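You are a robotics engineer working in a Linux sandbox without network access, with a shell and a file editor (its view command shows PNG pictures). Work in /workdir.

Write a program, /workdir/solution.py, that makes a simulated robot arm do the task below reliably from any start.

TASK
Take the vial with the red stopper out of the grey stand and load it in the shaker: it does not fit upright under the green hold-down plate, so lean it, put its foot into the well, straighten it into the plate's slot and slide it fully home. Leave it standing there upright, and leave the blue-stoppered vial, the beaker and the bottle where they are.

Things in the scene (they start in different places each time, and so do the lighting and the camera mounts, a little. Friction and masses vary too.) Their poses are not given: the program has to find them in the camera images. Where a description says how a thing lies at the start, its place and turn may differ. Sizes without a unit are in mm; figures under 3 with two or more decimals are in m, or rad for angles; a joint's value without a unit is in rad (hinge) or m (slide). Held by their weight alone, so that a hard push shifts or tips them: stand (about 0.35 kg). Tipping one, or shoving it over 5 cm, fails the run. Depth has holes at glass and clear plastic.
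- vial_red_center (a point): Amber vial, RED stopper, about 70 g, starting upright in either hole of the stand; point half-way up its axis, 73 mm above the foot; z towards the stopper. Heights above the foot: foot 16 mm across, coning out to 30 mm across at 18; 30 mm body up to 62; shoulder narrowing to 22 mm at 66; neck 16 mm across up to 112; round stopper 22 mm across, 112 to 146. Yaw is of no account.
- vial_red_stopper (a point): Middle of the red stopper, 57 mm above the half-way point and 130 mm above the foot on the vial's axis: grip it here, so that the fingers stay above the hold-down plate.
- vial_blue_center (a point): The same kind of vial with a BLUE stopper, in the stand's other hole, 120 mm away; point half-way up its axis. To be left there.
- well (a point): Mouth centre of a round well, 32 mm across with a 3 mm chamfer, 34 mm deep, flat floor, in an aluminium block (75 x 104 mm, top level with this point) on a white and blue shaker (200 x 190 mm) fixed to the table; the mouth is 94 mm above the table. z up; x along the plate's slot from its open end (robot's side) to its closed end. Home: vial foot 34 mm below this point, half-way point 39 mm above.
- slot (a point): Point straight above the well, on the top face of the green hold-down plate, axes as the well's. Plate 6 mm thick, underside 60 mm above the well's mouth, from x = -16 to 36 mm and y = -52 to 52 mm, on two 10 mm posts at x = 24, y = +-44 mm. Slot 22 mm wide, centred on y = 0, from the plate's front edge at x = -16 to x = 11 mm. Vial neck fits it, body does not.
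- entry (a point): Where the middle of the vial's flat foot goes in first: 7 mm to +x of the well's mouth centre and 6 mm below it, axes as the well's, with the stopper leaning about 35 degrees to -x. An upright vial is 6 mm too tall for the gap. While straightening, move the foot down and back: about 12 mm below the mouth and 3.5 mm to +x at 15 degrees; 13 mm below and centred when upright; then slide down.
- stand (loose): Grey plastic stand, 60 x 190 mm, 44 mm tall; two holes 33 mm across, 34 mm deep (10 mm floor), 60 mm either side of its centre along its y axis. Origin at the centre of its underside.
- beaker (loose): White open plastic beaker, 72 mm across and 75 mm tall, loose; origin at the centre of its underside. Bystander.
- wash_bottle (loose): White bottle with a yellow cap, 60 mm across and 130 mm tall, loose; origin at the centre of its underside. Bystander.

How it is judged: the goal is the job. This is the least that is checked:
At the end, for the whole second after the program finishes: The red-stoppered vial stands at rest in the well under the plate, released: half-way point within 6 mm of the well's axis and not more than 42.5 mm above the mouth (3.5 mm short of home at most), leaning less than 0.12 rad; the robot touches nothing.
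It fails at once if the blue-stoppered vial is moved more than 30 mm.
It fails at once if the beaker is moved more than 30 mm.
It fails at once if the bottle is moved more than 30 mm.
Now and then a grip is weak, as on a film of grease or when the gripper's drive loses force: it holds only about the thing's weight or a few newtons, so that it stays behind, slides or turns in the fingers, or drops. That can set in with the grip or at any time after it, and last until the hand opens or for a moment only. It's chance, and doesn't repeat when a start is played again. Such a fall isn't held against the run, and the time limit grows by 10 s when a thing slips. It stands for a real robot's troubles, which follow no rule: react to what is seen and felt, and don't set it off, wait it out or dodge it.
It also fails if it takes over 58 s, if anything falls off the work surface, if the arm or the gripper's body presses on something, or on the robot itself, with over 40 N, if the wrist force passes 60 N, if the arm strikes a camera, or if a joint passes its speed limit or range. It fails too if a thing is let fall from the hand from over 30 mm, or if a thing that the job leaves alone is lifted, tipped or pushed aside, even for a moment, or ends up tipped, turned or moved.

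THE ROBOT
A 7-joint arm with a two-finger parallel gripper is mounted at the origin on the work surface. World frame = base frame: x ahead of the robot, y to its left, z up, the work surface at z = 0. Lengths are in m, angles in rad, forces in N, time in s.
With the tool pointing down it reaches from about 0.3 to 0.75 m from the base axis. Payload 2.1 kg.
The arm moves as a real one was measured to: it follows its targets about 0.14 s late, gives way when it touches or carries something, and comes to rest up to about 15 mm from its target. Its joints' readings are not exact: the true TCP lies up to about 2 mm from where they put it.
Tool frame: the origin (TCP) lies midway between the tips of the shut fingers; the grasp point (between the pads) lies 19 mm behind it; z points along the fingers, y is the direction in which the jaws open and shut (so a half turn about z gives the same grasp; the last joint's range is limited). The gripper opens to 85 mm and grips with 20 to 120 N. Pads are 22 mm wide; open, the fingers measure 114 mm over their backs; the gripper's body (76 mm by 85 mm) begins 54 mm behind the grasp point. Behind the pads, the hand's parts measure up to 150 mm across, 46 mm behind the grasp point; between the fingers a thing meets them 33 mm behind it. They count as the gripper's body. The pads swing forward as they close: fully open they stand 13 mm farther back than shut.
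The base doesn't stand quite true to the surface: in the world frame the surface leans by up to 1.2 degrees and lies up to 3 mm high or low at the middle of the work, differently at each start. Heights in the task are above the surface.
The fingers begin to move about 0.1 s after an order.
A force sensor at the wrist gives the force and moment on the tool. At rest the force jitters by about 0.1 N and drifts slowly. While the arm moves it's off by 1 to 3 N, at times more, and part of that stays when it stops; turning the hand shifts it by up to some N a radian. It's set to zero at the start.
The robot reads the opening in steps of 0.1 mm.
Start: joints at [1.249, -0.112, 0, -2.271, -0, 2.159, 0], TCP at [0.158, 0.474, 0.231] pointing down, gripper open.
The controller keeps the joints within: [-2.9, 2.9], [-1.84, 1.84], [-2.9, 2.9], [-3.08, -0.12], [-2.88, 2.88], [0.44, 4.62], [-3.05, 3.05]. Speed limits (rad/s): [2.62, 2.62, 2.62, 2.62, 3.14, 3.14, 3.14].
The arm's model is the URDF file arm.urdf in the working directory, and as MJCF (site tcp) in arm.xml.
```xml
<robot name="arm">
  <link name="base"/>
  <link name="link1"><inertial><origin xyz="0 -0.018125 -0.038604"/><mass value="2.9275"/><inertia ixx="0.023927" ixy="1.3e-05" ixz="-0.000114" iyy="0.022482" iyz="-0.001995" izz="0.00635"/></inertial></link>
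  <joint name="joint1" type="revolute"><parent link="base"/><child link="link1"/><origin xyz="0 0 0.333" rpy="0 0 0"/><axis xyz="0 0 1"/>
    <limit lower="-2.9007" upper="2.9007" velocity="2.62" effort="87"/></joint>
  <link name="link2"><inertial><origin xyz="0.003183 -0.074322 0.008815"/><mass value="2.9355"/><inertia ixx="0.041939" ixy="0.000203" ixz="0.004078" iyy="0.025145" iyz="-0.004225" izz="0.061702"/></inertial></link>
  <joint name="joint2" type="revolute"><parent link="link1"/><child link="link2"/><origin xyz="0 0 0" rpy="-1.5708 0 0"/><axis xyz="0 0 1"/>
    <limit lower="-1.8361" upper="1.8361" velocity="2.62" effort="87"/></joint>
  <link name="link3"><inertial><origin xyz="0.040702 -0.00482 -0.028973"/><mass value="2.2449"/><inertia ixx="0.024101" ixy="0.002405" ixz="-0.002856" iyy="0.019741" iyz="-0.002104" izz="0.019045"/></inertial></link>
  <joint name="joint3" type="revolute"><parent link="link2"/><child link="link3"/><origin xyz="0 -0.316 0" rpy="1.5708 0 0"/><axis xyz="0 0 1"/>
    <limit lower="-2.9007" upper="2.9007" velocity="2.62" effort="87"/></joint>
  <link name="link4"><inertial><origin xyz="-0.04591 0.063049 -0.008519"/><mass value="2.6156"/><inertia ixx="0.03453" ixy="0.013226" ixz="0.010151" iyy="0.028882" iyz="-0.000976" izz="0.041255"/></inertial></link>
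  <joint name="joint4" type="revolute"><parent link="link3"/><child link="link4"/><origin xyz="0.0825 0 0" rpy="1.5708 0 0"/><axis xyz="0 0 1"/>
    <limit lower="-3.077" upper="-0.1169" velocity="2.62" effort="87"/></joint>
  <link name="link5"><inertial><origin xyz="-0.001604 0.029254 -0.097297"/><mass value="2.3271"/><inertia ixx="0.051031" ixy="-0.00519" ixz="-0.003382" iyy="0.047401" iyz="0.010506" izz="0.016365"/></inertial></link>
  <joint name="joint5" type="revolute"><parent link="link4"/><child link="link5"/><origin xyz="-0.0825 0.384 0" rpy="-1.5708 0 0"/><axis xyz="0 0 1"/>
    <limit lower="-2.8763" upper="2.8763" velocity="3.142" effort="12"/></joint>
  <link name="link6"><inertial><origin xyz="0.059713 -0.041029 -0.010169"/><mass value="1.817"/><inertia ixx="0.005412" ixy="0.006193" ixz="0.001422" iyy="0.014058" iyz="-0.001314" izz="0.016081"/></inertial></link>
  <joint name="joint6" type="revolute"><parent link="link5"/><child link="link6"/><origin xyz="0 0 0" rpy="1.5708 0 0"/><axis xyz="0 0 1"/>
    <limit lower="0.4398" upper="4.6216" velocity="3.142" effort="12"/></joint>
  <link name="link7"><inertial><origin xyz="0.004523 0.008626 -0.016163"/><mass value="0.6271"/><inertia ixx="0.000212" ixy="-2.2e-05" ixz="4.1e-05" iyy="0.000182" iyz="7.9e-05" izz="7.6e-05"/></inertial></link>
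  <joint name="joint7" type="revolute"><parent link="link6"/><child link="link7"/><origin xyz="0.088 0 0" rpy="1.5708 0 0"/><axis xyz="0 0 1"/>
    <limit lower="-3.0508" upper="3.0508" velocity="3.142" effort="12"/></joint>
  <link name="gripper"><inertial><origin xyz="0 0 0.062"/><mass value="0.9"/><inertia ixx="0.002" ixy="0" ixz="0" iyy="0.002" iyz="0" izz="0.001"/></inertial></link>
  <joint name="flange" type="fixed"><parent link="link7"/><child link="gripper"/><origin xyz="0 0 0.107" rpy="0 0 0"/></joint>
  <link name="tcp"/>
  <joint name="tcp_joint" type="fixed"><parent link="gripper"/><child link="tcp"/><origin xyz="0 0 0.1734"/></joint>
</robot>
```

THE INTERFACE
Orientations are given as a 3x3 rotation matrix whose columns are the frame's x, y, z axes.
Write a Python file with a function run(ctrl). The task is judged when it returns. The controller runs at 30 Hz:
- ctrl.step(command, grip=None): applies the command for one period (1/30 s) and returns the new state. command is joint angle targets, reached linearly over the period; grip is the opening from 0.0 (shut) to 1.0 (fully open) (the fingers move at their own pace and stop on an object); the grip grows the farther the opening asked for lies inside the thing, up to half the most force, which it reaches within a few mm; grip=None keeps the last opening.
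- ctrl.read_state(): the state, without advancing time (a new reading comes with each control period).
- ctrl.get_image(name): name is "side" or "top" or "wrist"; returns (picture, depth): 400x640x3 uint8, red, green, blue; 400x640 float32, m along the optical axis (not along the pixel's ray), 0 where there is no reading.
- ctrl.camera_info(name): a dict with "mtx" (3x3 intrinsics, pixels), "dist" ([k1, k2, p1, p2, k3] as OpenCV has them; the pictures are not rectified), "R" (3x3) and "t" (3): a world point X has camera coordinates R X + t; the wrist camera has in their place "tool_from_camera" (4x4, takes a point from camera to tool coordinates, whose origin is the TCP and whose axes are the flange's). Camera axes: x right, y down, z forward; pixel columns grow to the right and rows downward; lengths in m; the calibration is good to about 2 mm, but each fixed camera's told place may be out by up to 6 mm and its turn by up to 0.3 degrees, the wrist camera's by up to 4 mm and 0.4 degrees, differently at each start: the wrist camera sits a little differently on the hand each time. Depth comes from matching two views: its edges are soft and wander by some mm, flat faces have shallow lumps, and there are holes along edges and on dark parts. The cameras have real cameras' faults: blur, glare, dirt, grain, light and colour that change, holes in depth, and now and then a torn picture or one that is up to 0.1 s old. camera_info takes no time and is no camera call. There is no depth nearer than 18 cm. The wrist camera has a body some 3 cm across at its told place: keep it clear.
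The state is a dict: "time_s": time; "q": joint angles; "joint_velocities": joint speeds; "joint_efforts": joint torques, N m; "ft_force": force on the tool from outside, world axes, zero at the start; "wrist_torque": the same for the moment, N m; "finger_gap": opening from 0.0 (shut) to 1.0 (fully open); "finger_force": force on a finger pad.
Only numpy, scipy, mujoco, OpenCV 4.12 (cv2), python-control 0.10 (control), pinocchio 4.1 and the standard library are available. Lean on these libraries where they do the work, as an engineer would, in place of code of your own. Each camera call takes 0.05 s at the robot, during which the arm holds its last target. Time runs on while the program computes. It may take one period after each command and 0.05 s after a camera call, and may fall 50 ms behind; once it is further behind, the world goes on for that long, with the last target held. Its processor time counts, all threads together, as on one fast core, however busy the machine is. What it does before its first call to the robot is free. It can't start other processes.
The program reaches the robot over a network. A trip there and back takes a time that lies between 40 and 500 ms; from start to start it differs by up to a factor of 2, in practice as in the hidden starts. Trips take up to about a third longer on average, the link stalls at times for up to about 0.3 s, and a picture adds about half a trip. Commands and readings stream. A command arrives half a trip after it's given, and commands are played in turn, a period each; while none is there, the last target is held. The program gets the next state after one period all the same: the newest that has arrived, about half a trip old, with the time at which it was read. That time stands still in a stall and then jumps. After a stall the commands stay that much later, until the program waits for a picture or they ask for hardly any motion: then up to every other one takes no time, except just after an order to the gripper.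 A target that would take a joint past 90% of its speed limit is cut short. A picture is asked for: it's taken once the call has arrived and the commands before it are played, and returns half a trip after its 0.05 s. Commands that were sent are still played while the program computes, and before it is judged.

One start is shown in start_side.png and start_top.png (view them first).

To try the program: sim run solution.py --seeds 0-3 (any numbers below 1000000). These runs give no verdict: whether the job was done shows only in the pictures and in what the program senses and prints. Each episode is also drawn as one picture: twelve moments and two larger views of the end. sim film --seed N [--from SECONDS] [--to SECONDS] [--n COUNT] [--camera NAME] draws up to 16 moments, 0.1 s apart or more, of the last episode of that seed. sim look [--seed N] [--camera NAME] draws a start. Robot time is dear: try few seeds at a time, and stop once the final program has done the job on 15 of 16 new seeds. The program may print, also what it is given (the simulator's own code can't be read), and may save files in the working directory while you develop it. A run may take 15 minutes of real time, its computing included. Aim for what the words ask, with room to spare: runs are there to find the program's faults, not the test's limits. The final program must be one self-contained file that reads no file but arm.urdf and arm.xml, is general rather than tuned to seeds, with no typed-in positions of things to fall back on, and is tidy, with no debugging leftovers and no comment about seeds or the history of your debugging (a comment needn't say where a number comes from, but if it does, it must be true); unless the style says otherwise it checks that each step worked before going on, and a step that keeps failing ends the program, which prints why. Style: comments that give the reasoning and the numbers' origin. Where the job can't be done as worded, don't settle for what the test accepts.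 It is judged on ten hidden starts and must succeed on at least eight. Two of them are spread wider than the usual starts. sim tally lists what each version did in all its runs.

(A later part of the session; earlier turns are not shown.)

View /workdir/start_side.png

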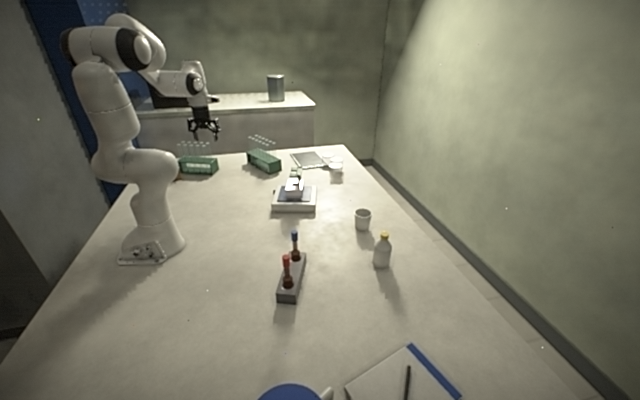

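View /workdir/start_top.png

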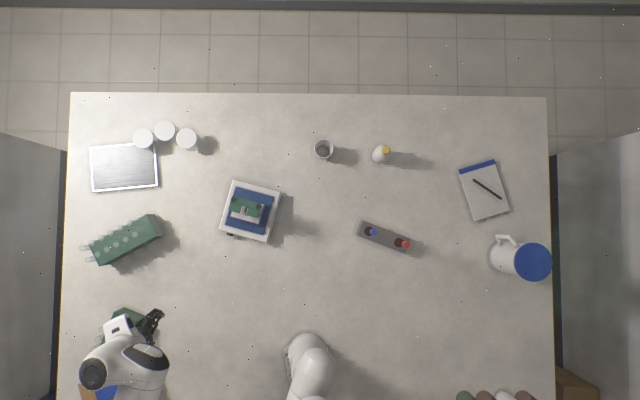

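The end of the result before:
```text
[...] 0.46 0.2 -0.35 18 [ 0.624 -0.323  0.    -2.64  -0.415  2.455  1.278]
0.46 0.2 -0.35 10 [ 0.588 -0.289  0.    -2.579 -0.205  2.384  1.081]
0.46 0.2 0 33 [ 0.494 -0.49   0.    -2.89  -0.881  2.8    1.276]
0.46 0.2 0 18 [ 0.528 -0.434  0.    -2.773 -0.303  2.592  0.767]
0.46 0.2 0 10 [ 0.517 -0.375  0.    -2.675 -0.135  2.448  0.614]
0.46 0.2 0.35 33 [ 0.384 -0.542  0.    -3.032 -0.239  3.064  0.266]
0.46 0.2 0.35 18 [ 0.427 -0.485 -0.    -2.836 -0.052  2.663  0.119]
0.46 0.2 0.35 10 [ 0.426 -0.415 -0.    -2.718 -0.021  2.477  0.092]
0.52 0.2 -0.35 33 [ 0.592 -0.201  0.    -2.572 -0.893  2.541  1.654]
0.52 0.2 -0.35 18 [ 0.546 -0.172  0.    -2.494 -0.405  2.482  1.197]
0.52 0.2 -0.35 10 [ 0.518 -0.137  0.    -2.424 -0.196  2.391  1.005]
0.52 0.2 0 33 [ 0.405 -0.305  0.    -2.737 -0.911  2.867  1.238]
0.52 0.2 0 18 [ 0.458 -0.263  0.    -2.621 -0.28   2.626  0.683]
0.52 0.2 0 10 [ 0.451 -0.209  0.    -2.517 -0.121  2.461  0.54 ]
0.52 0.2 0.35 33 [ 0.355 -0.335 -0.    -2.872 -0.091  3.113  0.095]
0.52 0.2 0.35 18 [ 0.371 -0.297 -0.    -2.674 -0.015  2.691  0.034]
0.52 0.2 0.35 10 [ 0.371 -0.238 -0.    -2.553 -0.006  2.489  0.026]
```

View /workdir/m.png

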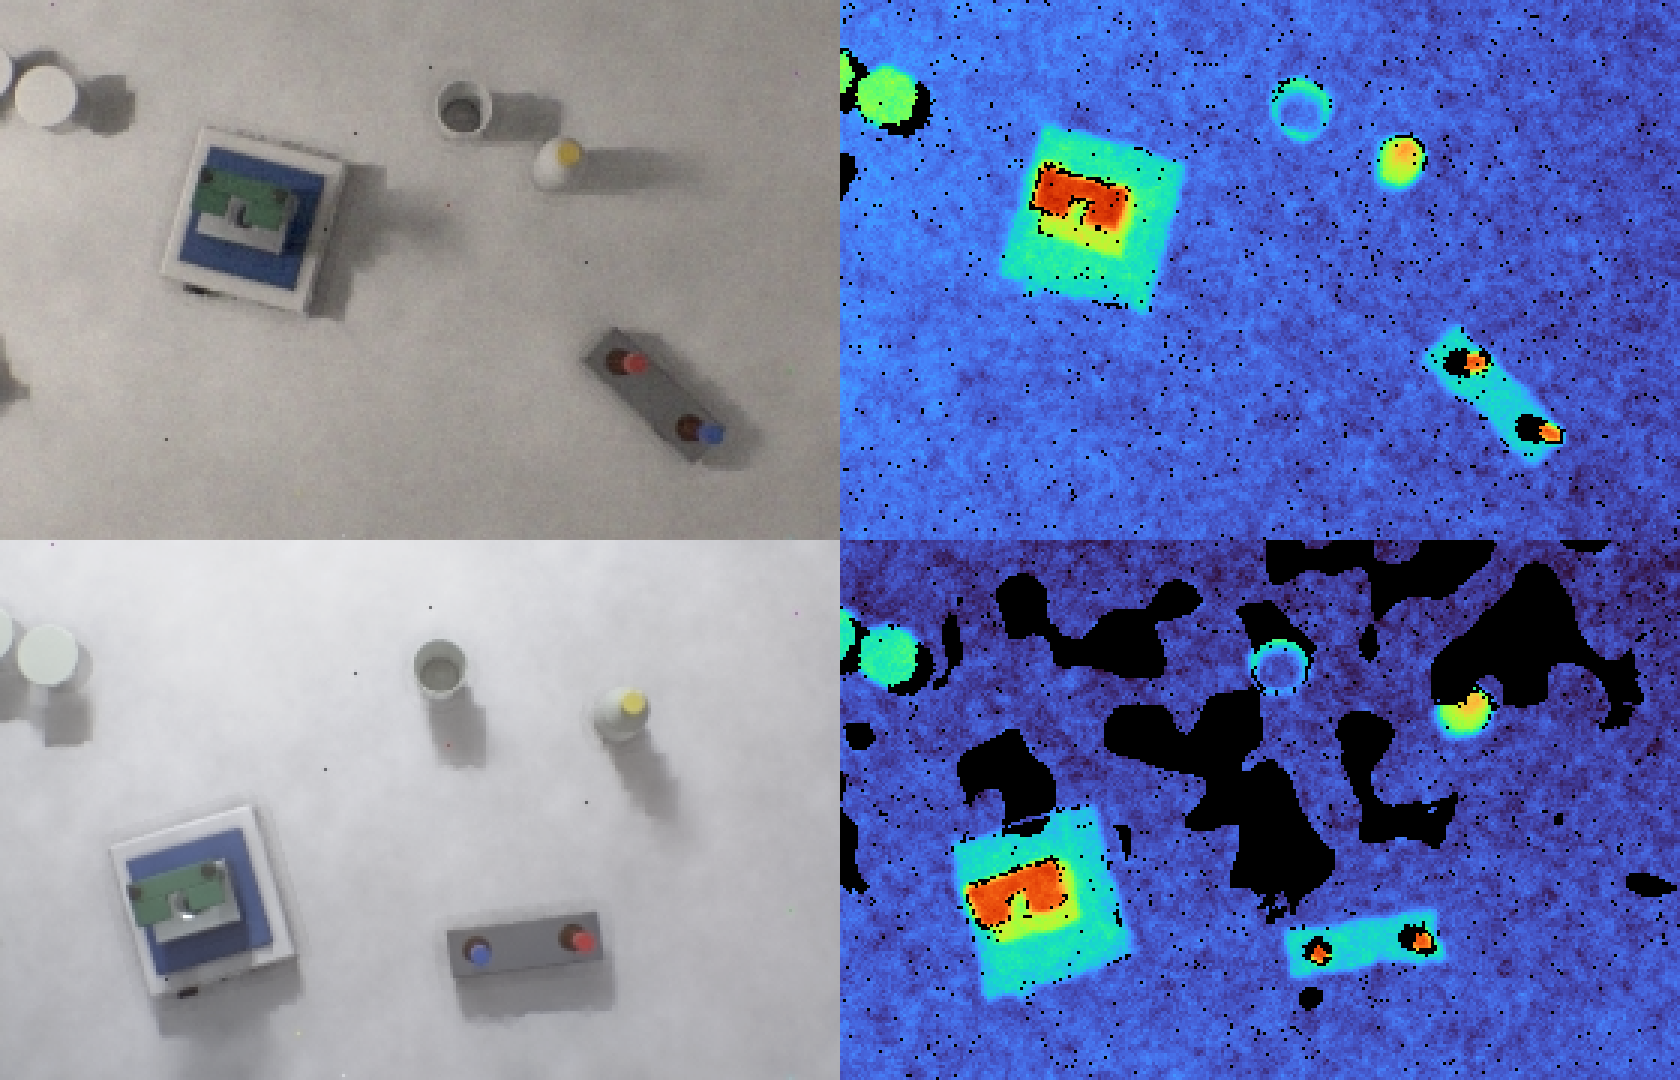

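```bash
cd /workdir; mkdir -p src; cat > src/a_head.py <<'E'
"""Load the red-stoppered vial into the shaker's well, under the hold-down plate.

Plan: find shaker and vial roughly with the top camera, measure both with the
wrist camera, grip the stopper, carry the vial round the other things, measure
vial and plate in ONE wrist picture (so that the camera's and the joints' errors
cancel), then lean in, straighten, slide home, let go and look at the result.
Whenever a check shows that the vial has slipped, it is set down or looked for,
and gripped afresh.

Units: m, rad, N, s. A pose is a 4x4 matrix; a_from_b takes b's points to a's.
"""
from collections import deque

import cv2
import mujoco
import numpy as np
from scipy.interpolate import PchipInterpolator
from scipy.ndimage import gaussian_filter1d, map_coordinates
from scipy.optimize import least_squares
from scipy.spatial import cKDTree
from scipy.spatial.transform import Rotation, Slerp

MM = 1e-3
DEG = np.pi / 180
DT = 1 / 30


class Failure(Exception):
    """A step cannot be done; the message says why."""


# ------------------------------------------------------------------ geometry

def pose(p=(0, 0, 0), R=np.eye(3)):
    T = np.eye(4)
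    T[:3, :3], T[:3, 3] = R, p
    return T


def rot(axis, angle):
    return Rotation.from_euler(axis, angle).as_matrix()


def apply(T, points):
    return np.asarray(points) @ T[:3, :3].T + T[:3, 3]


def inv(T):
    return np.linalg.inv(T)


def unit(v):
    return v / np.linalg.norm(v, axis=-1, keepdims=True)


def angle_between(a, b):
    return np.arccos(np.clip(unit(a) @ unit(b), -1, 1))


def frame(z, x_hint):
    """Rotation with the given z axis and its x axis as near to x_hint as may be."""
    z = unit(np.asarray(z, float))
    y = unit(np.cross(z, x_hint))
    return np.column_stack([np.cross(y, z), y, z])


def heading(yaw):
    return np.array([np.cos(yaw), np.sin(yaw), 0])


def pose_error(target, actual):
    turn = Rotation.from_matrix(target[:3, :3] @ actual[:3, :3].T).as_rotvec()
    return np.r_[target[:3, 3] - actual[:3, 3], turn]


def ramp(duration):
    """Minimum-jerk progress from 0 to 1, one value per control period."""
    u = np.linspace(0, 1, max(int(round(duration / DT)), 2) + 1)[1:]
    return u ** 3 * (10 - 15 * u + 6 * u * u)


def spline(keys, times):
    """Poses, one per period, through the keys: no overshoot, at rest at both ends."""
    times = np.r_[0, np.cumsum(times)]
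    turns = Rotation.from_matrix([k[:3, :3] for k in keys])
    values = np.c_[[k[:3, 3] for k in keys], (turns * turns[0].inv()).as_rotvec()]
    # Repeating the end keys gives the monotone cubic zero slope there.
    curve = PchipInterpolator(np.r_[-1, times, times[-1] + 1], np.r_[values[:1], values, values[-1:]])
    samples = curve(np.linspace(0, times[-1], int(round(times[-1] / DT)) + 1)[1:])
    rotations = (Rotation.from_rotvec(samples[:, 3:]) * turns[0]).as_matrix()
    return [pose(s[:3], R) for s, R in zip(samples, rotations)]


FLIP = np.diag([1.0, -1, -1])   # from "z up" to the tool's "z down", x kept

E
cat > src/b_arm.py <<'E'

# ------------------------------------------------------------------- the arm

# The arm's servo, fitted to the joint torques of recorded free motions: springs
# and dampers at the joints and at the flange, against dry friction and a steady
# bias. Friction alone stops the hand 5 to 10 mm off its target, and the way into
# the well has only about 3 mm to spare, so all of it is fed forward.
JOINT_K = np.array([40.0, 30, 50, 25, 35, 25, 10])
JOINT_D = np.array([4.0, 6, 5, 5, 3, 2, 1])
FLANGE_K = np.repeat([400.0, 15], 3)
FLANGE_D = np.repeat([37.0, 2], 3)
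FRICTION = np.array([0.88, 1.43, 0.72, 0.83, 1.08, 0.50, 0.38])
BIAS = np.array([0.17, -1.36, 0.23, 0.87, 0.07, 0.09, 0.08])

JOINT_LOW = np.array([-2.9, -1.84, -2.9, -3.08, -2.88, 0.44, -3.05])
JOINT_HIGH = np.array([2.9, 1.84, 2.9, -0.12, 2.88, 4.62, 3.05])
JOINT_MARGIN = 0.08
JOINT_SPEED = 1.3       # half the lowest speed limit
FULL_OPENING = 85 * MM
VIAL_WEIGHT = 0.7


class Arm:
    """Follows joint paths closely, by asking the soft servo for the torque needed."""

    def __init__(self, ctrl):
        self.ctrl = ctrl
        self.model = mujoco.MjModel.from_xml_path("arm.xml")
        self.data = mujoco.MjData(self.model)
        self.state = ctrl.read_state()
        self.ref = np.array(self.state["q"])
        self.sent = deque([self.ref] * 16, maxlen=16)   # newest first; 0.5 s covers trip plus stall
        self.forces = deque([np.zeros(3)] * 6, maxlen=6)
        self.lag = 3
        self.trim = np.zeros(7)     # learnt torque that the model lacks
        self.opening = FULL_OPENING
        self.load = 0.0

    @property
    def time(self):
        return self.state["time_s"]

    @property
    def gap(self):
        return self.state["finger_gap"] * FULL_OPENING

    @property
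    def force(self):
        """Wrist force averaged over 0.2 s, since it is noisy while the arm moves."""
        return np.mean(self.forces, axis=0)

    @property
    def tool(self):
        return self.fk(self.state["q"])

    @property
    def target(self):
        return self.fk(self.ref)

    def fk(self, q):
        self.data.qpos[:] = q
        mujoco.mj_kinematics(self.model, self.data)
        return pose(self.data.site_xpos[0], self.data.site_xmat[0].reshape(3, 3))

    def jacobian(self, flange=False):
        """At the joint angles last given to fk."""
        J = np.zeros((6, 7))
        mujoco.mj_comPos(self.model, self.data)
        if flange:
            mujoco.mj_jacBody(self.model, self.data, J[:3], J[3:], self.model.body("gripper").id)
        else:
            mujoco.mj_jacSite(self.model, self.data, J[:3], J[3:], 0)
        return J

    def ik(self, target, q, centring=0.0):
        """Joint angles nearest to q; centring swings the elbow that share back to upright."""
        q = np.array(q)
        for _ in range(60):
            error = pose_error(target, self.fk(q))
            if np.abs(error).max() < 2e-5 and not centring:
                break
            J = self.jacobian()
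            J_inv = J.T @ np.linalg.inv(J @ J.T + 1e-5 * np.eye(6))
            step = J_inv @ error - centring * q[2] * (np.eye(7) - J_inv @ J)[:, 2]
            q += step / max(1, np.abs(step).max() / 0.25)
            centring = centring if np.abs(error).max() > 0.05 else 0.0
        inside = np.all((q > JOINT_LOW + JOINT_MARGIN) & (q < JOINT_HIGH - JOINT_MARGIN))
        if np.abs(error).max() > 1e-3 or not inside:
            raise Failure(f"the hand cannot reach {np.round(target[:3, 3], 3)}")
        return q

    def can_reach(self, target):
        bearing = np.arctan2(target[1, 3], target[0, 3])
        try:
            self.ik(target, [bearing, 0, 0, -2.2, 0, 2.2, 0], centring=0.3)
        except Failure:
            return False
        return True

    def _step(self, ref, speed, accel, learn=True, steer=True):
        # The reading belongs to an older command, and how much older changes with
        # every stall of the link: take the recent reference that it fits best.
        errors = np.array(self.sent) - self.state["q"]
        lags = np.arange(len(errors))
        cost = np.linalg.norm(errors, axis=1) + 1e-4 * np.abs(lags - self.lag)
        self.lag = 2 + int(np.argmin(cost[2:]))
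        error = errors[self.lag]

        self.fk(ref)
        J = self.jacobian(flange=True)
        K = np.diag(JOINT_K) + J.T @ (FLANGE_K[:, None] * J)
        D = np.diag(JOINT_D) + J.T @ (FLANGE_D[:, None] * J)
        inertial = np.zeros(7)
        self.data.qvel[:], self.data.qacc[:] = speed, accel
        mujoco.mj_comVel(self.model, self.data)
        mujoco.mj_rne(self.model, self.data, 1, inertial)
        gravity = np.zeros(7)
        self.data.qvel[:] = 0
        mujoco.mj_comVel(self.model, self.data)
        mujoco.mj_rne(self.model, self.data, 0, gravity)
        inertial += self.model.dof_armature * accel - gravity

        torque = inertial + D @ speed + BIAS + self.trim + self.load * J[2]
        if steer:
            # Friction is met in the direction of travel or, for a joint that is
            # nearly still, in the direction of its error.
            torque += FRICTION * np.clip(speed / V0 + np.clip(error / E0, -S0, S0), -1, 1)
        command = ref + np.linalg.solve(K, torque)

        then = self.time
        self.state = self.ctrl.step(np.clip(command, JOINT_LOW, JOINT_HIGH), self.opening / FULL_OPENING)
        self.ref = ref
        self.sent.appendleft(ref)
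        if self.time > then:
            self.forces.append(np.array(self.state["ft_force"]))
            if learn and steer and np.abs(speed).max() < 0.4:
                self.trim = np.clip(self.trim + KI * DT * K @ np.clip(error, -0.005, 0.005), -0.5 * FRICTION, 0.5 * FRICTION)

    def follow_joints(self, path, stop=None, learn=True):
        """Plays one reference per period. Returns False if stop() cut it short."""
        path = np.vstack([self.ref, path])
        stretch = np.abs(np.diff(path, axis=0)).max() / (JOINT_SPEED * DT)
        if stretch > 1:
            at = np.linspace(0, len(path) - 1, int(np.ceil(len(path) * stretch)))
            path = PchipInterpolator(np.arange(len(path)), path)(at)
        speeds = np.gradient(np.vstack([path, path[-1]]), DT, axis=0)
        accels = gaussian_filter1d(np.gradient(speeds, DT, axis=0), 1.5, axis=0)
        for i in range(1, len(path)):
            self._step(path[i], speeds[i], accels[i], learn)
            if stop and stop():
                return False
        return True

    def follow(self, poses, stop=None, learn=True):
        path, q = [], self.ref
        for target in poses:
            q = self.ik(target, q)
            path.append(q)
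        return self.follow_joints(path, stop, learn)

    def move(self, keys, times, stop=None, learn=True):
        return self.follow(spline([self.target, *keys], times), stop, learn)

    def swing(self, target):
        """A joint-space move, for the empty hand high above everything."""
        q = self.ik(target, self.ref, centring=0.3)
        duration = 0.5 + 1.2 * np.abs(q - self.ref).max()
        self.follow_joints(self.ref + ramp(duration)[:, None] * (q - self.ref))

    def hold(self, duration, learn=False, steer=False):
        for _ in range(max(1, round(duration / DT))):
            self._step(self.ref, np.zeros(7), np.zeros(7), learn, steer)

    def settle(self, tolerance=0.6 * MM, limit=0.8):
        """Closes the remaining error; a turn counts as it would 0.1 m from the TCP."""
        for i in range(round(limit / DT)):
            self.hold(DT, learn=True, steer=True)
            error = pose_error(self.target, self.tool)
            if i >= 3 and np.linalg.norm(error * np.repeat([1, 0.1], 3)) < tolerance:
                break

    def come_to_rest(self):
        """Lets friction lock the joints: a picture may be 0.1 s old, so wait that long."""
        since, q = self.time, np.array(self.state["q"])
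        for i in range(45):
            self.hold(DT)
            if np.abs(self.state["q"] - q).max() > 4e-4:
                since, q = self.time, np.array(self.state["q"])
            elif i >= 3 and self.time - since > 0.09:
                break

    def stay(self):
        """Drops what is left of a move and rests where the arm is."""
        self.ref = np.array(self.state["q"])
        self.sent.extend([self.ref] * self.sent.maxlen)
        self.come_to_rest()

V0,E0,S0,KI=0.01,0.002,0.9,2.0
E
cat > fake.py <<'E'
import numpy as np, mujoco
class Fake:
    def __init__(s,seed,half=1):
        s.r=np.random.default_rng(seed)
        s.m=m=mujoco.MjModel.from_xml_path('arm.xml');m.opt.timestep=1/600;m.opt.noslip_iterations=5
        m.dof_frictionloss[:]=np.array([0.88,1.43,0.72,0.83,1.08,0.50,0.38])*s.r.uniform(.92,1.08,7)
        s.b=np.array([0.17,-1.36,0.23,0.87,0.07,0.09,0.08])+s.r.normal(size=7)*[.15,.3,.15,.1,.02,.05,.03]
        s.d=mujoco.MjData(m);s.d.qpos[:]=[1.249,-0.112,0,-2.271,0,2.159,0];s.c=s.d.qpos.copy();s.Q=[s.c]*(half+1);s.S=[s.st()]*half;s.n=0;s.log=[];s.half=half
    def st(s): return dict(time_s=s.d.time,q=s.d.qpos.copy(),ft_force=np.zeros(3),finger_gap=1.)
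    def read_state(s): return s.S[0]
    def step(s,c,g=None):
        m,d=s.m,s.d;s.Q.append(np.array(c));c1=s.Q.pop(0)
        for i in range(20):
            c=s.c+(c1-s.c)*(i+1)/20;mujoco.mj_step1(m,d);J=np.zeros((6,7));mujoco.mj_jacBody(m,d,J[:3],J[3:],m.nbody-1)
            e=c-d.qpos;G=np.zeros(7);G=d.qfrc_bias
            d.qfrc_applied[:]=G-s.b+e*[40,30,50,25,35,25,10]-d.qvel*[4,6,5,5,3,2,1]+J.T@(np.repeat([400,15],3)*(J@e)-np.repeat([37,2],3)*(J@d.qvel));mujoco.mj_step2(m,d)
        s.c=c1;s.S.append(s.st());s.log.append(d.qpos.copy());return s.S.pop(0)
if __name__=='__main__':
  G={};exec(open('src/a_head.py').read()+open('src/b_arm.py').read(),G);globals().update({k:v for k,v in G.items() if k[0]!='_'})
  np.set_printoptions(precision=2,suppress=True,linewidth=160)
  for prm in [(.01,.002,.9,2),(.01,.002,.9,0),(.01,.004,.9,2),(.01,.001,.8,2),(.01,.002,.9,4),(.02,.002,1,3),(.005,.002,.9,3),(.01,.003,.7,4)]:
   G['V0'],G['E0'],G['S0'],G['KI']=prm
   for half in (1,3):
    out=[]
    for seed in range(4):
        f=Fake(seed,half);a=Arm(f);refs=[];st=a._step
        def rec(ref,*x,**k): refs.append(ref);st(ref,*x,**k)
        a._step=rec
        W=pose([.5+.04*seed,.2,.094],rot('z',.3-.2*seed));H=pose([0,0,.111],FLIP)
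        P=lambda x,z,l:W@pose([x*MM,0,z*MM],rot('y',-l*DEG))@H
        err=lambda:np.linalg.norm(apply(a.target,[0,0,.111])-apply(a.tool,[0,0,.111]))*1e3
        a.swing(pose([.45,-.2,.25],FLIP));a.come_to_rest();a.move([pose([.48,-.22,.19],FLIP),pose([.48,-.22,.121],FLIP)],[.7,.7]);t=a.time;e0=err();a.settle();o=[e0,err(),a.time-t]
        a.move([pose([.48,-.22,.24],FLIP),P(-15,22,33)],[1,2.]);t=a.time;a.come_to_rest();o+=[err(),a.time-t];n=len(refs)
        a.move([P(-3,10,33),P(6.5,-5,33),P(5,-8,25),P(3.5,-11,15),P(0,-13,0),P(0,-34,0)],[.7,.8,.6,.6,1.,1.2]);a.hold(.3,steer=True)
        E=np.array([apply(a.fk(r),[[0,0,.111],[0,0,.04]])-apply(a.fk(q),[[0,0,.111],[0,0,.04]]) for r,q in zip(refs[n:],f.log[n+half+1:])])*1e3
        o+=list(np.linalg.norm(E[25:],axis=2).max(0));out.append(o)
    print(prm,half,np.mean(out,0),np.max(out,0))
E
python fake.py
```

```text
(0.01, 0.002, 0.9, 2) 1 [2.44 0.66 0.47 1.38 0.21 0.95 0.87] [3.24 1.14 0.8  2.02 0.23 1.22 1.08]
(0.01, 0.002, 0.9, 2) 3 [12.18  1.02  0.59  1.82  0.34  1.11  1.03] [13.09  2.51  0.8   2.56  0.37  1.36  1.23]
(0.01, 0.002, 0.9, 0) 1 [2.76 1.06 0.53 0.86 0.21 1.48 1.42] [3.41 1.96 0.8  1.41 0.23 2.07 1.94]
(0.01, 0.002, 0.9, 0) 3 [12.97  1.11  0.59  0.86  0.34  1.45  1.41] [13.84  1.97  0.8   1.41  0.37  2.07  1.94]
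(0.01, 0.004, 0.9, 2) 1 [2.44 0.81 0.47 1.37 0.23 1.03 0.94] [3.23 1.37 0.8  1.86 0.27 1.22 1.12]
(0.01, 0.004, 0.9, 2) 3 [12.18  1.45  0.65  1.74  0.34  1.05  0.99] [13.11  2.49  0.8   2.45  0.37  1.35  1.21]
(0.01, 0.001, 0.8, 2) 1 [2.49 0.77 0.42 1.33 0.21 0.95 0.87] [3.25 1.84 0.8  1.98 0.23 1.22 1.08]
(0.01, 0.001, 0.8, 2) 3 [12.2   1.14  0.58  1.75  0.34  1.21  1.09] [13.09  3.    0.8   2.38  0.37  1.36  1.21]
(0.01, 0.002, 0.9, 4) 1 [2.27 0.56 0.48 2.04 0.21 1.17 1.08] [3.22 0.61 0.77 2.94 0.23 1.36 1.28]
(0.01, 0.002, 0.9, 4) 3 [10.78  1.73  0.77  2.13  0.33  2.4   2.28] [11.4   2.66  0.8   2.79  0.33  2.91  2.74]
(0.02, 0.002, 1, 3) 1 [2.54 0.63 0.26 1.6  0.21 1.53 1.48] [3.35 0.67 0.6  2.35 0.23 1.74 1.7 ]
(0.02, 0.002, 1, 3) 3 [11.58  0.65  0.45  2.34  0.33  2.13  2.05] [12.13  0.84  0.8   2.9   0.33  2.57  2.54]
(0.005, 0.002, 0.9, 3) 1 [2.46 0.57 0.44 1.53 0.21 0.91 0.8 ] [3.23 0.66 0.7  2.42 0.23 1.13 1.  ]
(0.005, 0.002, 0.9, 3) 3 [11.17  1.06  0.73  1.88  0.34  1.41  1.31] [12.11  1.93  0.8   2.35  0.37  1.94  1.76]
(0.01, 0.003, 0.7, 4) 1 [2.42 0.81 0.61 1.61 0.21 1.12 1.03] [3.47 1.12 0.8  3.08 0.23 1.37 1.29]
(0.01, 0.003, 0.7, 4) 3 [10.67  1.85  0.8   1.4   0.33  2.42  2.24] [11.29  2.62  0.8   1.82  0.33  3.48  3.18]
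```

```bash
cd /workdir; python - <<'E'
s=open('src/b_arm.py').read()
s=s.replace("\nV0,E0,S0,KI=0.01,0.002,0.9,2.0\n","")
s=s.replace("""            # nearly still, in the direction of its error.
            torque += FRICTION * np.clip(speed / V0 + np.clip(error / E0, -S0, S0), -1, 1)""","""            # nearly still, in the direction of its error (90 % only, or it would hunt).
            torque += FRICTION * np.clip(speed / 0.007 + np.clip(error / 0.002, -0.9, 0.9), -1, 1)""")
s=s.replace("""                self.trim = np.clip(self.trim + KI * DT * K @ np.clip(error, -0.005, 0.005), -0.5 * FRICTION, 0.5 * FRICTION)""","""                # 2/s is slow against the delay; the bound keeps it from pushing on a contact.
                self.trim += 2.0 * DT * K @ np.clip(error, -0.005, 0.005)
                self.trim = np.clip(self.trim, -0.5 * FRICTION, 0.5 * FRICTION)""")
open('src/b_arm.py','w').write(s)
E
cat > src/c_vision.py <<'E'


# -------------------------------------------------------------------- vision
# Sizes are the task's. The vial's frame has its origin at the foot, z to the
# stopper; the well's is at the mouth, x into the slot.

GRIP_HEIGHT = 130 * MM      # middle of the stopper, above the foot
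VIAL_HEIGHT = 146 * MM
PAD_SETBACK = 19 * MM       # grasp point behind the TCP
STAND_FLOOR = 10 * MM
WELL_HEIGHT = 94 * MM
WELL_DEPTH = 34 * MM
PLATE_TOP = 66 * MM         # above the well's mouth
PLATE_MIDDLE = np.array([10 * MM, 0, PLATE_TOP])


def lathe(*profile):
    """Convex solid of revolution from (height, diameter) pairs in mm."""
    a = np.linspace(0, 2 * np.pi, 32, endpoint=False)
    return np.vstack([np.c_[d / 2 * np.cos(a), d / 2 * np.sin(a), np.full(32, h)] for h, d in profile]) * MM


def box(xs, ys, zs):
    return np.array([(x, y, z) for x in xs for y in ys for z in zs]) * MM


BODY = lathe((0, 16), (18, 30), (62, 30), (66, 22))
NECK = lathe((66, 16), (112, 16))
STOPPER = lathe((112, 22), (146, 22))
VIAL = [BODY, NECK, STOPPER]
PLATE = [box((-16, 36), (11, 52), (60, 66)), box((-16, 36), (-52, -11), (60, 66)),
         box((11, 36), (-52, 52), (60, 66))]
# The posts' heads, as seen in the pictures, break the plate's outline at two corners.
POST_HEADS = [lathe((66, 16), (74, 16)) + np.array([24, y, 0]) * MM for y in (-44, 44)]


def finger_blocks(gap):
    """Generous boxes round the fingers in the tool frame: nothing is measured behind them."""
    inner = gap / 2 / MM - 1
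    return [box((-12, 12), (side * inner, side * (inner + 22)), (-60, 1)) for side in (-1, 1)]


class View:
    """One picture, white-balanced, with the pose of its camera in the world."""

    def __init__(self, picture, depth, info, world_from_camera):
        self.depth, self.mtx, self.dist = depth, np.array(info["mtx"]), np.array(info["dist"], float)
        self.camera = world_from_camera
        self.eye = world_from_camera[:3, 3]
        rgb = cv2.medianBlur(picture, 3).astype(np.float32)     # removes hot pixels
        # The brighter half of any view is table or white plastic: call that grey.
        few = rgb[::8, ::8].reshape(-1, 3)
        white = np.median(few[few.sum(1) >= np.median(few.sum(1))], axis=0)
        self.rgb = rgb * (180 / np.maximum(white, 20)).astype(np.float32)

    def colour(self, name):
        """How strongly each pixel shows a colour; about 0 for greys, whatever the light."""
        r, g, b = cv2.split(self.rgb)
        lead = {"green": lambda: g - np.maximum(r, b),
                "blue": lambda: b - np.maximum(r, g),
                "vial": lambda: r - (g + b) / 2,            # stopper and amber glass alike
                "red": lambda: r - g - 2 * np.maximum(g - b, 0)}[name]()   # amber has g > b
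        return lead / (r + g + b + 30)      # the 30 quietens the grain in dark parts

    def project(self, points):
        local = apply(inv(self.camera), points).reshape(-1, 3)
        xy = local[:, :2] / np.maximum(local[:, 2:], 0.01)
        k1, k2, p1, p2, k3 = self.dist
        x, y = xy.T
        r2 = np.minimum(x * x + y * y, 1.5)
        bent = xy * (1 + r2 * (k1 + r2 * (k2 + r2 * k3)))[:, None]
        bent += np.c_[2 * p1 * x * y + p2 * (r2 + 2 * x * x), p1 * (r2 + 2 * y * y) + 2 * p2 * x * y]
        return bent * np.diag(self.mtx)[:2] + self.mtx[:2, 2]

    def rays(self, pixels):
        """World directions, scaled to unit depth."""
        xy = cv2.undistortPoints(np.array(pixels, float).reshape(-1, 1, 2), self.mtx, self.dist)[:, 0]
        return np.c_[xy, np.ones(len(xy))] @ self.camera[:3, :3].T

    def cloud(self, pixels):
        """World points of those of the pixels that have depth."""
        depth = self.depth[pixels[:, 1], pixels[:, 0]]
        if not np.any(depth > 0):
            return np.zeros((0, 3))
        return self.eye + self.rays(pixels[depth > 0]) * depth[depth > 0, None]

    def whole_cloud(self, stride):
        return self.cloud(np.mgrid[0:640:stride, 0:400:stride].reshape(2, -1).T)

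    def at_height(self, pixels, table, height):
        """Where the pixels' rays cross the plane that far above the table."""
        rays = self.rays(pixels)
        reach = (height - table.height(self.eye)) / (rays @ table.up)
        return self.eye + rays * reach[:, None]

    def blobs(self, name, level, least):
        """Pixel lists of the patches of a colour, largest first."""
        count, labels, stats, _ = cv2.connectedComponentsWithStats((self.colour(name) > level).astype(np.uint8))
        found = []
        for i in 1 + np.argsort(-stats[1:, cv2.CC_STAT_AREA])[:30]:
            x, y, w, h, area = stats[i]
            if area >= least:
                found.append(np.argwhere(labels[y:y + h, x:x + w] == i)[:, ::-1] + [x, y])
        return found

    def shows(self, pixels, margin=3):
        return np.all((pixels > margin) & (pixels < np.array([639, 399]) - margin), axis=-1)


class Table:
    """The work surface: a plane that may lean by 1.2 degrees in the robot's frame."""

    def __init__(self, points):
        points = points[(np.abs(points[:, 2]) < 0.03) & (np.hypot(*points[:, :2].T) < 0.85)]
        if len(points) < 200:
            raise Failure("the depth picture does not show the table")
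        A = np.c_[points[:, :2], np.ones(len(points))]
        fit = least_squares(lambda c: A @ c - points[:, 2], np.zeros(3), lambda c: A.copy(),
                            loss="soft_l1", f_scale=1 * MM)
        self.up = unit(np.r_[-fit.x[:2], 1])
        self.origin = np.array([0, 0, fit.x[2]])

    def height(self, points):
        return (points - self.origin) @ self.up

    def at(self, point, height):
        """The point at that height above the table, over the given one."""
        return point + (height - self.height(point)) * self.up


def outline(view, T, solids, screens):
    """Points of the solids' joint silhouette (in their frame) and its outward normals (in the picture).

    screens are solids in the world that may hide them.
    """
    hulls, runs = [], []
    for solid in [apply(T, s) for s in solids] + list(screens):
        pixels = view.project(solid)
        order = cv2.convexHull(pixels.astype(np.float32), returnPoints=False)[:, 0]
        edges = np.roll(pixels[order], -1, axis=0) - pixels[order]
        hulls.append((order, pixels[order], unit(edges[:, ::-1] * [1, -1] + 1e-9), np.linalg.norm(edges, axis=1)))
    for i, solid in enumerate(solids):
        order, corners, normals, lengths = hulls[i]
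        ends = np.r_[0, np.cumsum(lengths)]
        along = np.arange(1.5, ends[-1], max(3.0, ends[-1] / 300))
        k = np.searchsorted(ends, along) - 1
        share = ((along - ends[k]) / lengths[k])[:, None]
        points = (1 - share) * solid[order[k]] + share * solid[np.roll(order, -1)[k]]
        pixels = view.project(apply(T, points))
        keep = view.shows(pixels, 6)
        for j, (_, other, other_normals, _) in enumerate(hulls):
            if j != i:
                beyond = (pixels + 2 * normals[k]) @ other_normals.T - np.sum(other * other_normals, axis=1)
                keep &= beyond.max(axis=1) > (0 if j < len(solids) else 4)
        runs.append((points[keep], normals[k][keep]))
    return np.vstack([r[0] for r in runs]), np.vstack([r[1] for r in runs])


def find_edges(view, colour, pixels, normals, reach):
    """Along each normal, where the colour ends. Returns the offsets and which to trust."""
    steps = np.arange(-reach - 4, reach + 4.1, 0.5)
    at = (pixels[:, None] + steps[None, :, None] * normals[:, None]).transpose(2, 0, 1)[::-1]
    profile = map_coordinates(colour, at, order=1, mode="nearest")
    fall = -gaussian_filter1d(profile, 3, axis=1, order=1)
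    peak = 8 + np.argmax(fall[:, 8:-8] * (1 - 0.4 * (steps[8:-8] / reach) ** 2), axis=1)
    rows, window = np.arange(len(pixels))[:, None], peak[:, None] + np.arange(-8, 9)
    inner, outer = profile[rows, window[:, :3]].mean(1), profile[rows, window[:, -3:]].mean(1)
    typical = max(np.percentile(inner, 70), 0.03)
    good = (inner - outer > 0.3 * typical) & (inner > 0.3 * typical) & (outer < 0.6 * inner)
    # A colour ratio puts a blurred edge too near its darker side; the half-way
    # point between the two sides' own colours does not.
    rgb = np.stack([map_coordinates(view.rgb[..., c], at[:, rows, window], order=1, mode="nearest")
                    for c in range(3)], axis=-1)
    inside, outside = rgb[:, :3].mean(1), rgb[:, -3:].mean(1)
    span = inside - outside
    blend = np.einsum("nsc,nc->ns", rgb - outside[:, None], span) / (np.sum(span ** 2, axis=1)[:, None] + 1e-6)
    return steps[peak] + 0.5 * (np.clip(blend, 0, 1).sum(1) - 8.5), good


def fit_outline(view, colour, solids, guess, pivot, sigma, screens=(), start=None, reaches=(16, 8, 4, 3)):
    """The pose at which the solids' silhouette lies on the colour's edge, and the share of it that does.

    sigma says how far the pose may be from the guess: shifts, and turns about
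    the pivot, along the guess's own axes. The search begins at start, if given.
    """
    image, sigma = view.colour(colour), np.array(sigma)

    def placed(x):
        R = Rotation.from_rotvec(x[3:] * sigma[3:]).as_matrix()
        return guess @ pose(x[:3] * sigma[:3] + pivot - R @ pivot, R)

    x = np.zeros(6)
    if start is not None:
        offset = inv(guess) @ start
        x = np.r_[apply(offset, pivot) - pivot, Rotation.from_matrix(offset[:3, :3]).as_rotvec()] / sigma
    for reach in reaches:
        points, normals = outline(view, placed(x), solids, screens)
        if len(points) < 20:
            return guess, 0.0
        pixels = view.project(apply(placed(x), points))
        offsets, good = find_edges(view, image, pixels, normals, reach)
        if good.sum() < 15:
            return guess, 0.0
        points, normals = points[good], normals[good]
        edges = pixels[good] + offsets[good, None] * normals

        def misses(x):
            return np.sum((view.project(apply(placed(x), points)) - edges) * normals, axis=1)

        def residuals(x):
            # Cauchy loss on the edges only. Neighbouring points share their errors,
            # so each counts as if good to 3 pixels.
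            miss, scale = misses(x), reach / 4
            return np.r_[np.sign(miss) * scale * np.sqrt(np.log1p((miss / scale) ** 2)) / 3, x]

        x = least_squares(residuals, x, method="lm", max_nfev=60, xtol=1e-3, ftol=1e-3).x
    return placed(x), np.sum(np.abs(misses(x)) < 1.5) / len(good)


def plate_from_blob(view, pixels, table):
    """The well's pose that a green patch implies, and how unlike the plate's the patch's size is."""
    points = view.at_height(pixels, table, WELL_HEIGHT + PLATE_TOP - 2 * MM)
    centre, sides, angle = cv2.minAreaRect((points[:, :2] / MM).astype(np.float32))
    x_axis = heading(angle * DEG + (np.pi / 2 if sides[0] > sides[1] else 0))
    x_axis *= np.sign(x_axis[:2] @ centre)      # the slot opens towards the robot
    R = frame(table.up, x_axis)
    middle = table.at(np.r_[np.array(centre) * MM, points[:, 2].mean()], WELL_HEIGHT + PLATE_TOP)
    return pose(middle - R @ PLATE_MIDDLE, R), abs(max(sides) / 104 - 1) + abs(min(sides) / 52 - 1)


def height_misfit(view, pixels, table, height):
    """0 if a patch's depth agrees with the height, 1 at 40 mm off; without depth, a mild doubt."""
    points = view.cloud(pixels)
    return abs(np.median(table.height(points)) - height) / (40 * MM) if len(points) >= 3 else 0.5


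def green_patches(view, least):
    """Green patches at several thresholds, as glare and tint vary; halves split by the slot are joined."""
    for level in (0.025, 0.045, 0.07):
        yield from view.blobs("green", level, least)


def spot_shaker(view, table, least=60):
    """Other things are green too: the plate is the patch of its size at its height."""
    best, best_misfit = None, 1.0
    for pixels in green_patches(view, least):
        well, misfit = plate_from_blob(view, pixels, table)
        misfit += height_misfit(view, pixels, table, WELL_HEIGHT + PLATE_TOP)
        if misfit < best_misfit and 0.25 < np.hypot(*well[:2, 3]) < 0.9:
            best, best_misfit = well, misfit
    return best


def spot_stoppers(view, table):
    """Tops of the red and the blue stopper: small patches at their height, 120 mm apart."""
    height = STAND_FLOOR + VIAL_HEIGHT - 6 * MM     # a slanting view also shows some of the side

    def candidates(name):
        for level in (0.08, 0.14, 0.2):
            for pixels in view.blobs(name, level, 8):
                point = view.at_height(pixels.mean(0), table, height)[0]
                if len(pixels) < 200 and 0.25 < np.hypot(*point[:2]) < 0.9:
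                    yield point, height_misfit(view, pixels, table, height)

    blues = list(candidates("blue"))
    pairs = [(a + b + abs(np.linalg.norm(red - blue) - 120 * MM) / (20 * MM), red, blue)
             for red, a in candidates("red") for blue, b in blues]
    misfit, red, blue = min(pairs, key=lambda pair: pair[0], default=(np.inf, None, None))
    return (red, blue) if misfit < 2 else None

E
cat > t1.py <<'E'
import pickle,glob,time
exec(''.join(open('src/'+f).read() for f in('a_head.py','b_arm.py','c_vision.py')))
from probe import fk
np.set_printoptions(precision=4,suppress=True,linewidth=160)
def draw(v,T,solids,im,scr=()):
    p,n=outline(v,T,solids,scr)
    for u in v.project(apply(T,p)): cv2.circle(im,tuple((u*2+.5).round().astype(int)),1,(0,255,255),-1)
rows=[]
for f in sorted(glob.glob('data/probe*')):
    o=pickle.load(open(f,'rb'));I=o['info']['top'];t0=time.time()
    v=View(*o['top'],I,inv(pose(I['t'],I['R'])));tb=Table(v.whole_cloud(5));W=spot_shaker(v,tb);rb=spot_stoppers(v,tb)
    print(tb.up,tb.height(np.array([.5,0,0])),W[:3,3],W[:3,0],rb,time.time()-t0)
    for k in(0,2):
        (im,d),s=o['pics'][k];T=pose(*fk(s['q']));I=o['info']['wrist'];v=View(im,d,I,T@I['tool_from_camera'])
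        tw=Table(v.whole_cloud(8));print('wrist table',tw.up,tw.height(np.r_[T[:2,3],0]),tb.height(np.r_[T[:2,3],0]))
        im=cv2.resize(im[...,::-1],None,fx=2,fy=2);scr=[apply(T,b) for b in finger_blocks(.085)];t0=time.time()
        if k==0:
            scr+=[apply(W,b) for b in POST_HEADS]
            F,q=fit_outline(v,'green',PLATE,W,PLATE_MIDDLE,[.01,.01,.01,.005,.005,.1],scr);draw(v,F,PLATE,im,scr)
            print('plate',F[:3,3],F[:3,0],q,tw.height(F[:3,3]),time.time()-t0)
            if q: print(np.median(apply(inv(F),v.cloud(v.blobs('green',.05,100)[0]))[:,2]))
            else: continue
        else:
            G=pose(tw.at(rb[0],.01),frame(tw.up,[1,0,0]))
            F,q=fit_outline(v,'vial',VIAL,G,np.array([0,0,.13]),[.01,.01,.001,.02,.02,.001],scr,reaches=(24,12,6,3));draw(v,F,VIAL,im,scr)
            print('vial',F[:3,3],F[:3,2],q,time.time()-t0)
            print(np.percentile(apply(inv(F),v.cloud(v.blobs('red',.1,100)[0]))[:,2],[50,70,90]))
        rows.append(np.hstack([im,cv2.cvtColor(np.vstack([np.clip(v.colour(c)*600+60,0,255).astype('u1') for c in (('green','blue') if k==0 else ('vial','red'))]),cv2.COLOR_GRAY2BGR)]))
cv2.imwrite('m.png',np.vstack(rows))
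E
python t1.py
```

View /workdir/m.png

```text
[-0.0062 -0.0137  0.9999] -0.005090986238890786 [0.6547 0.1993 0.1028] [ 0.9736 -0.2281  0.0029] (array([ 0.4863, -0.2597,  0.1515]), array([ 0.4049, -0.3479,  0.1497])) 0.03981900215148926
wrist table [-0.0035 -0.0108  0.9999] 0.0003702745086398598 -0.0075532775469088174
plate [0.6547 0.1993 0.1028] [ 0.9736 -0.2281  0.0029] 0.0 0.10247474665364364 0.006216287612915039
wrist table [ 0.002  -0.0113  0.9999] 0.005957758930269221 -0.0018591041793403834
vial [ 0.4824 -0.2613  0.003 ] [-0.0135 -0.0051  0.9999] 0.7931034482758621 0.03020763397216797
[0.1446 0.1458 0.1465]
[ 0.0177 -0.0039  0.9998] 6.401868286282924e-05 [0.4846 0.2794 0.0953] [ 0.9744  0.2241 -0.0164] (array([ 0.4314, -0.1796,  0.1505]), array([ 0.4195, -0.0601,  0.1512])) 0.029420852661132812
wrist table [0.0153 0.0092 0.9998] -0.0002708973514491728 -0.0015209942794091882
plate [0.4888 0.2822 0.0929] [ 0.9607  0.2773 -0.016 ] 0.38095238095238093 0.09390884088347921 0.03152799606323242
0.06567532100529207
wrist table [0.0203 0.0076 0.9998] -0.0012080565771364008 -0.00048077725163846375
vial [ 0.4346 -0.1952  0.0109] [0.0067 0.0092 0.9999] 0.9139784946236559 0.027887344360351562
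[0.1452 0.1459 0.1466]
```

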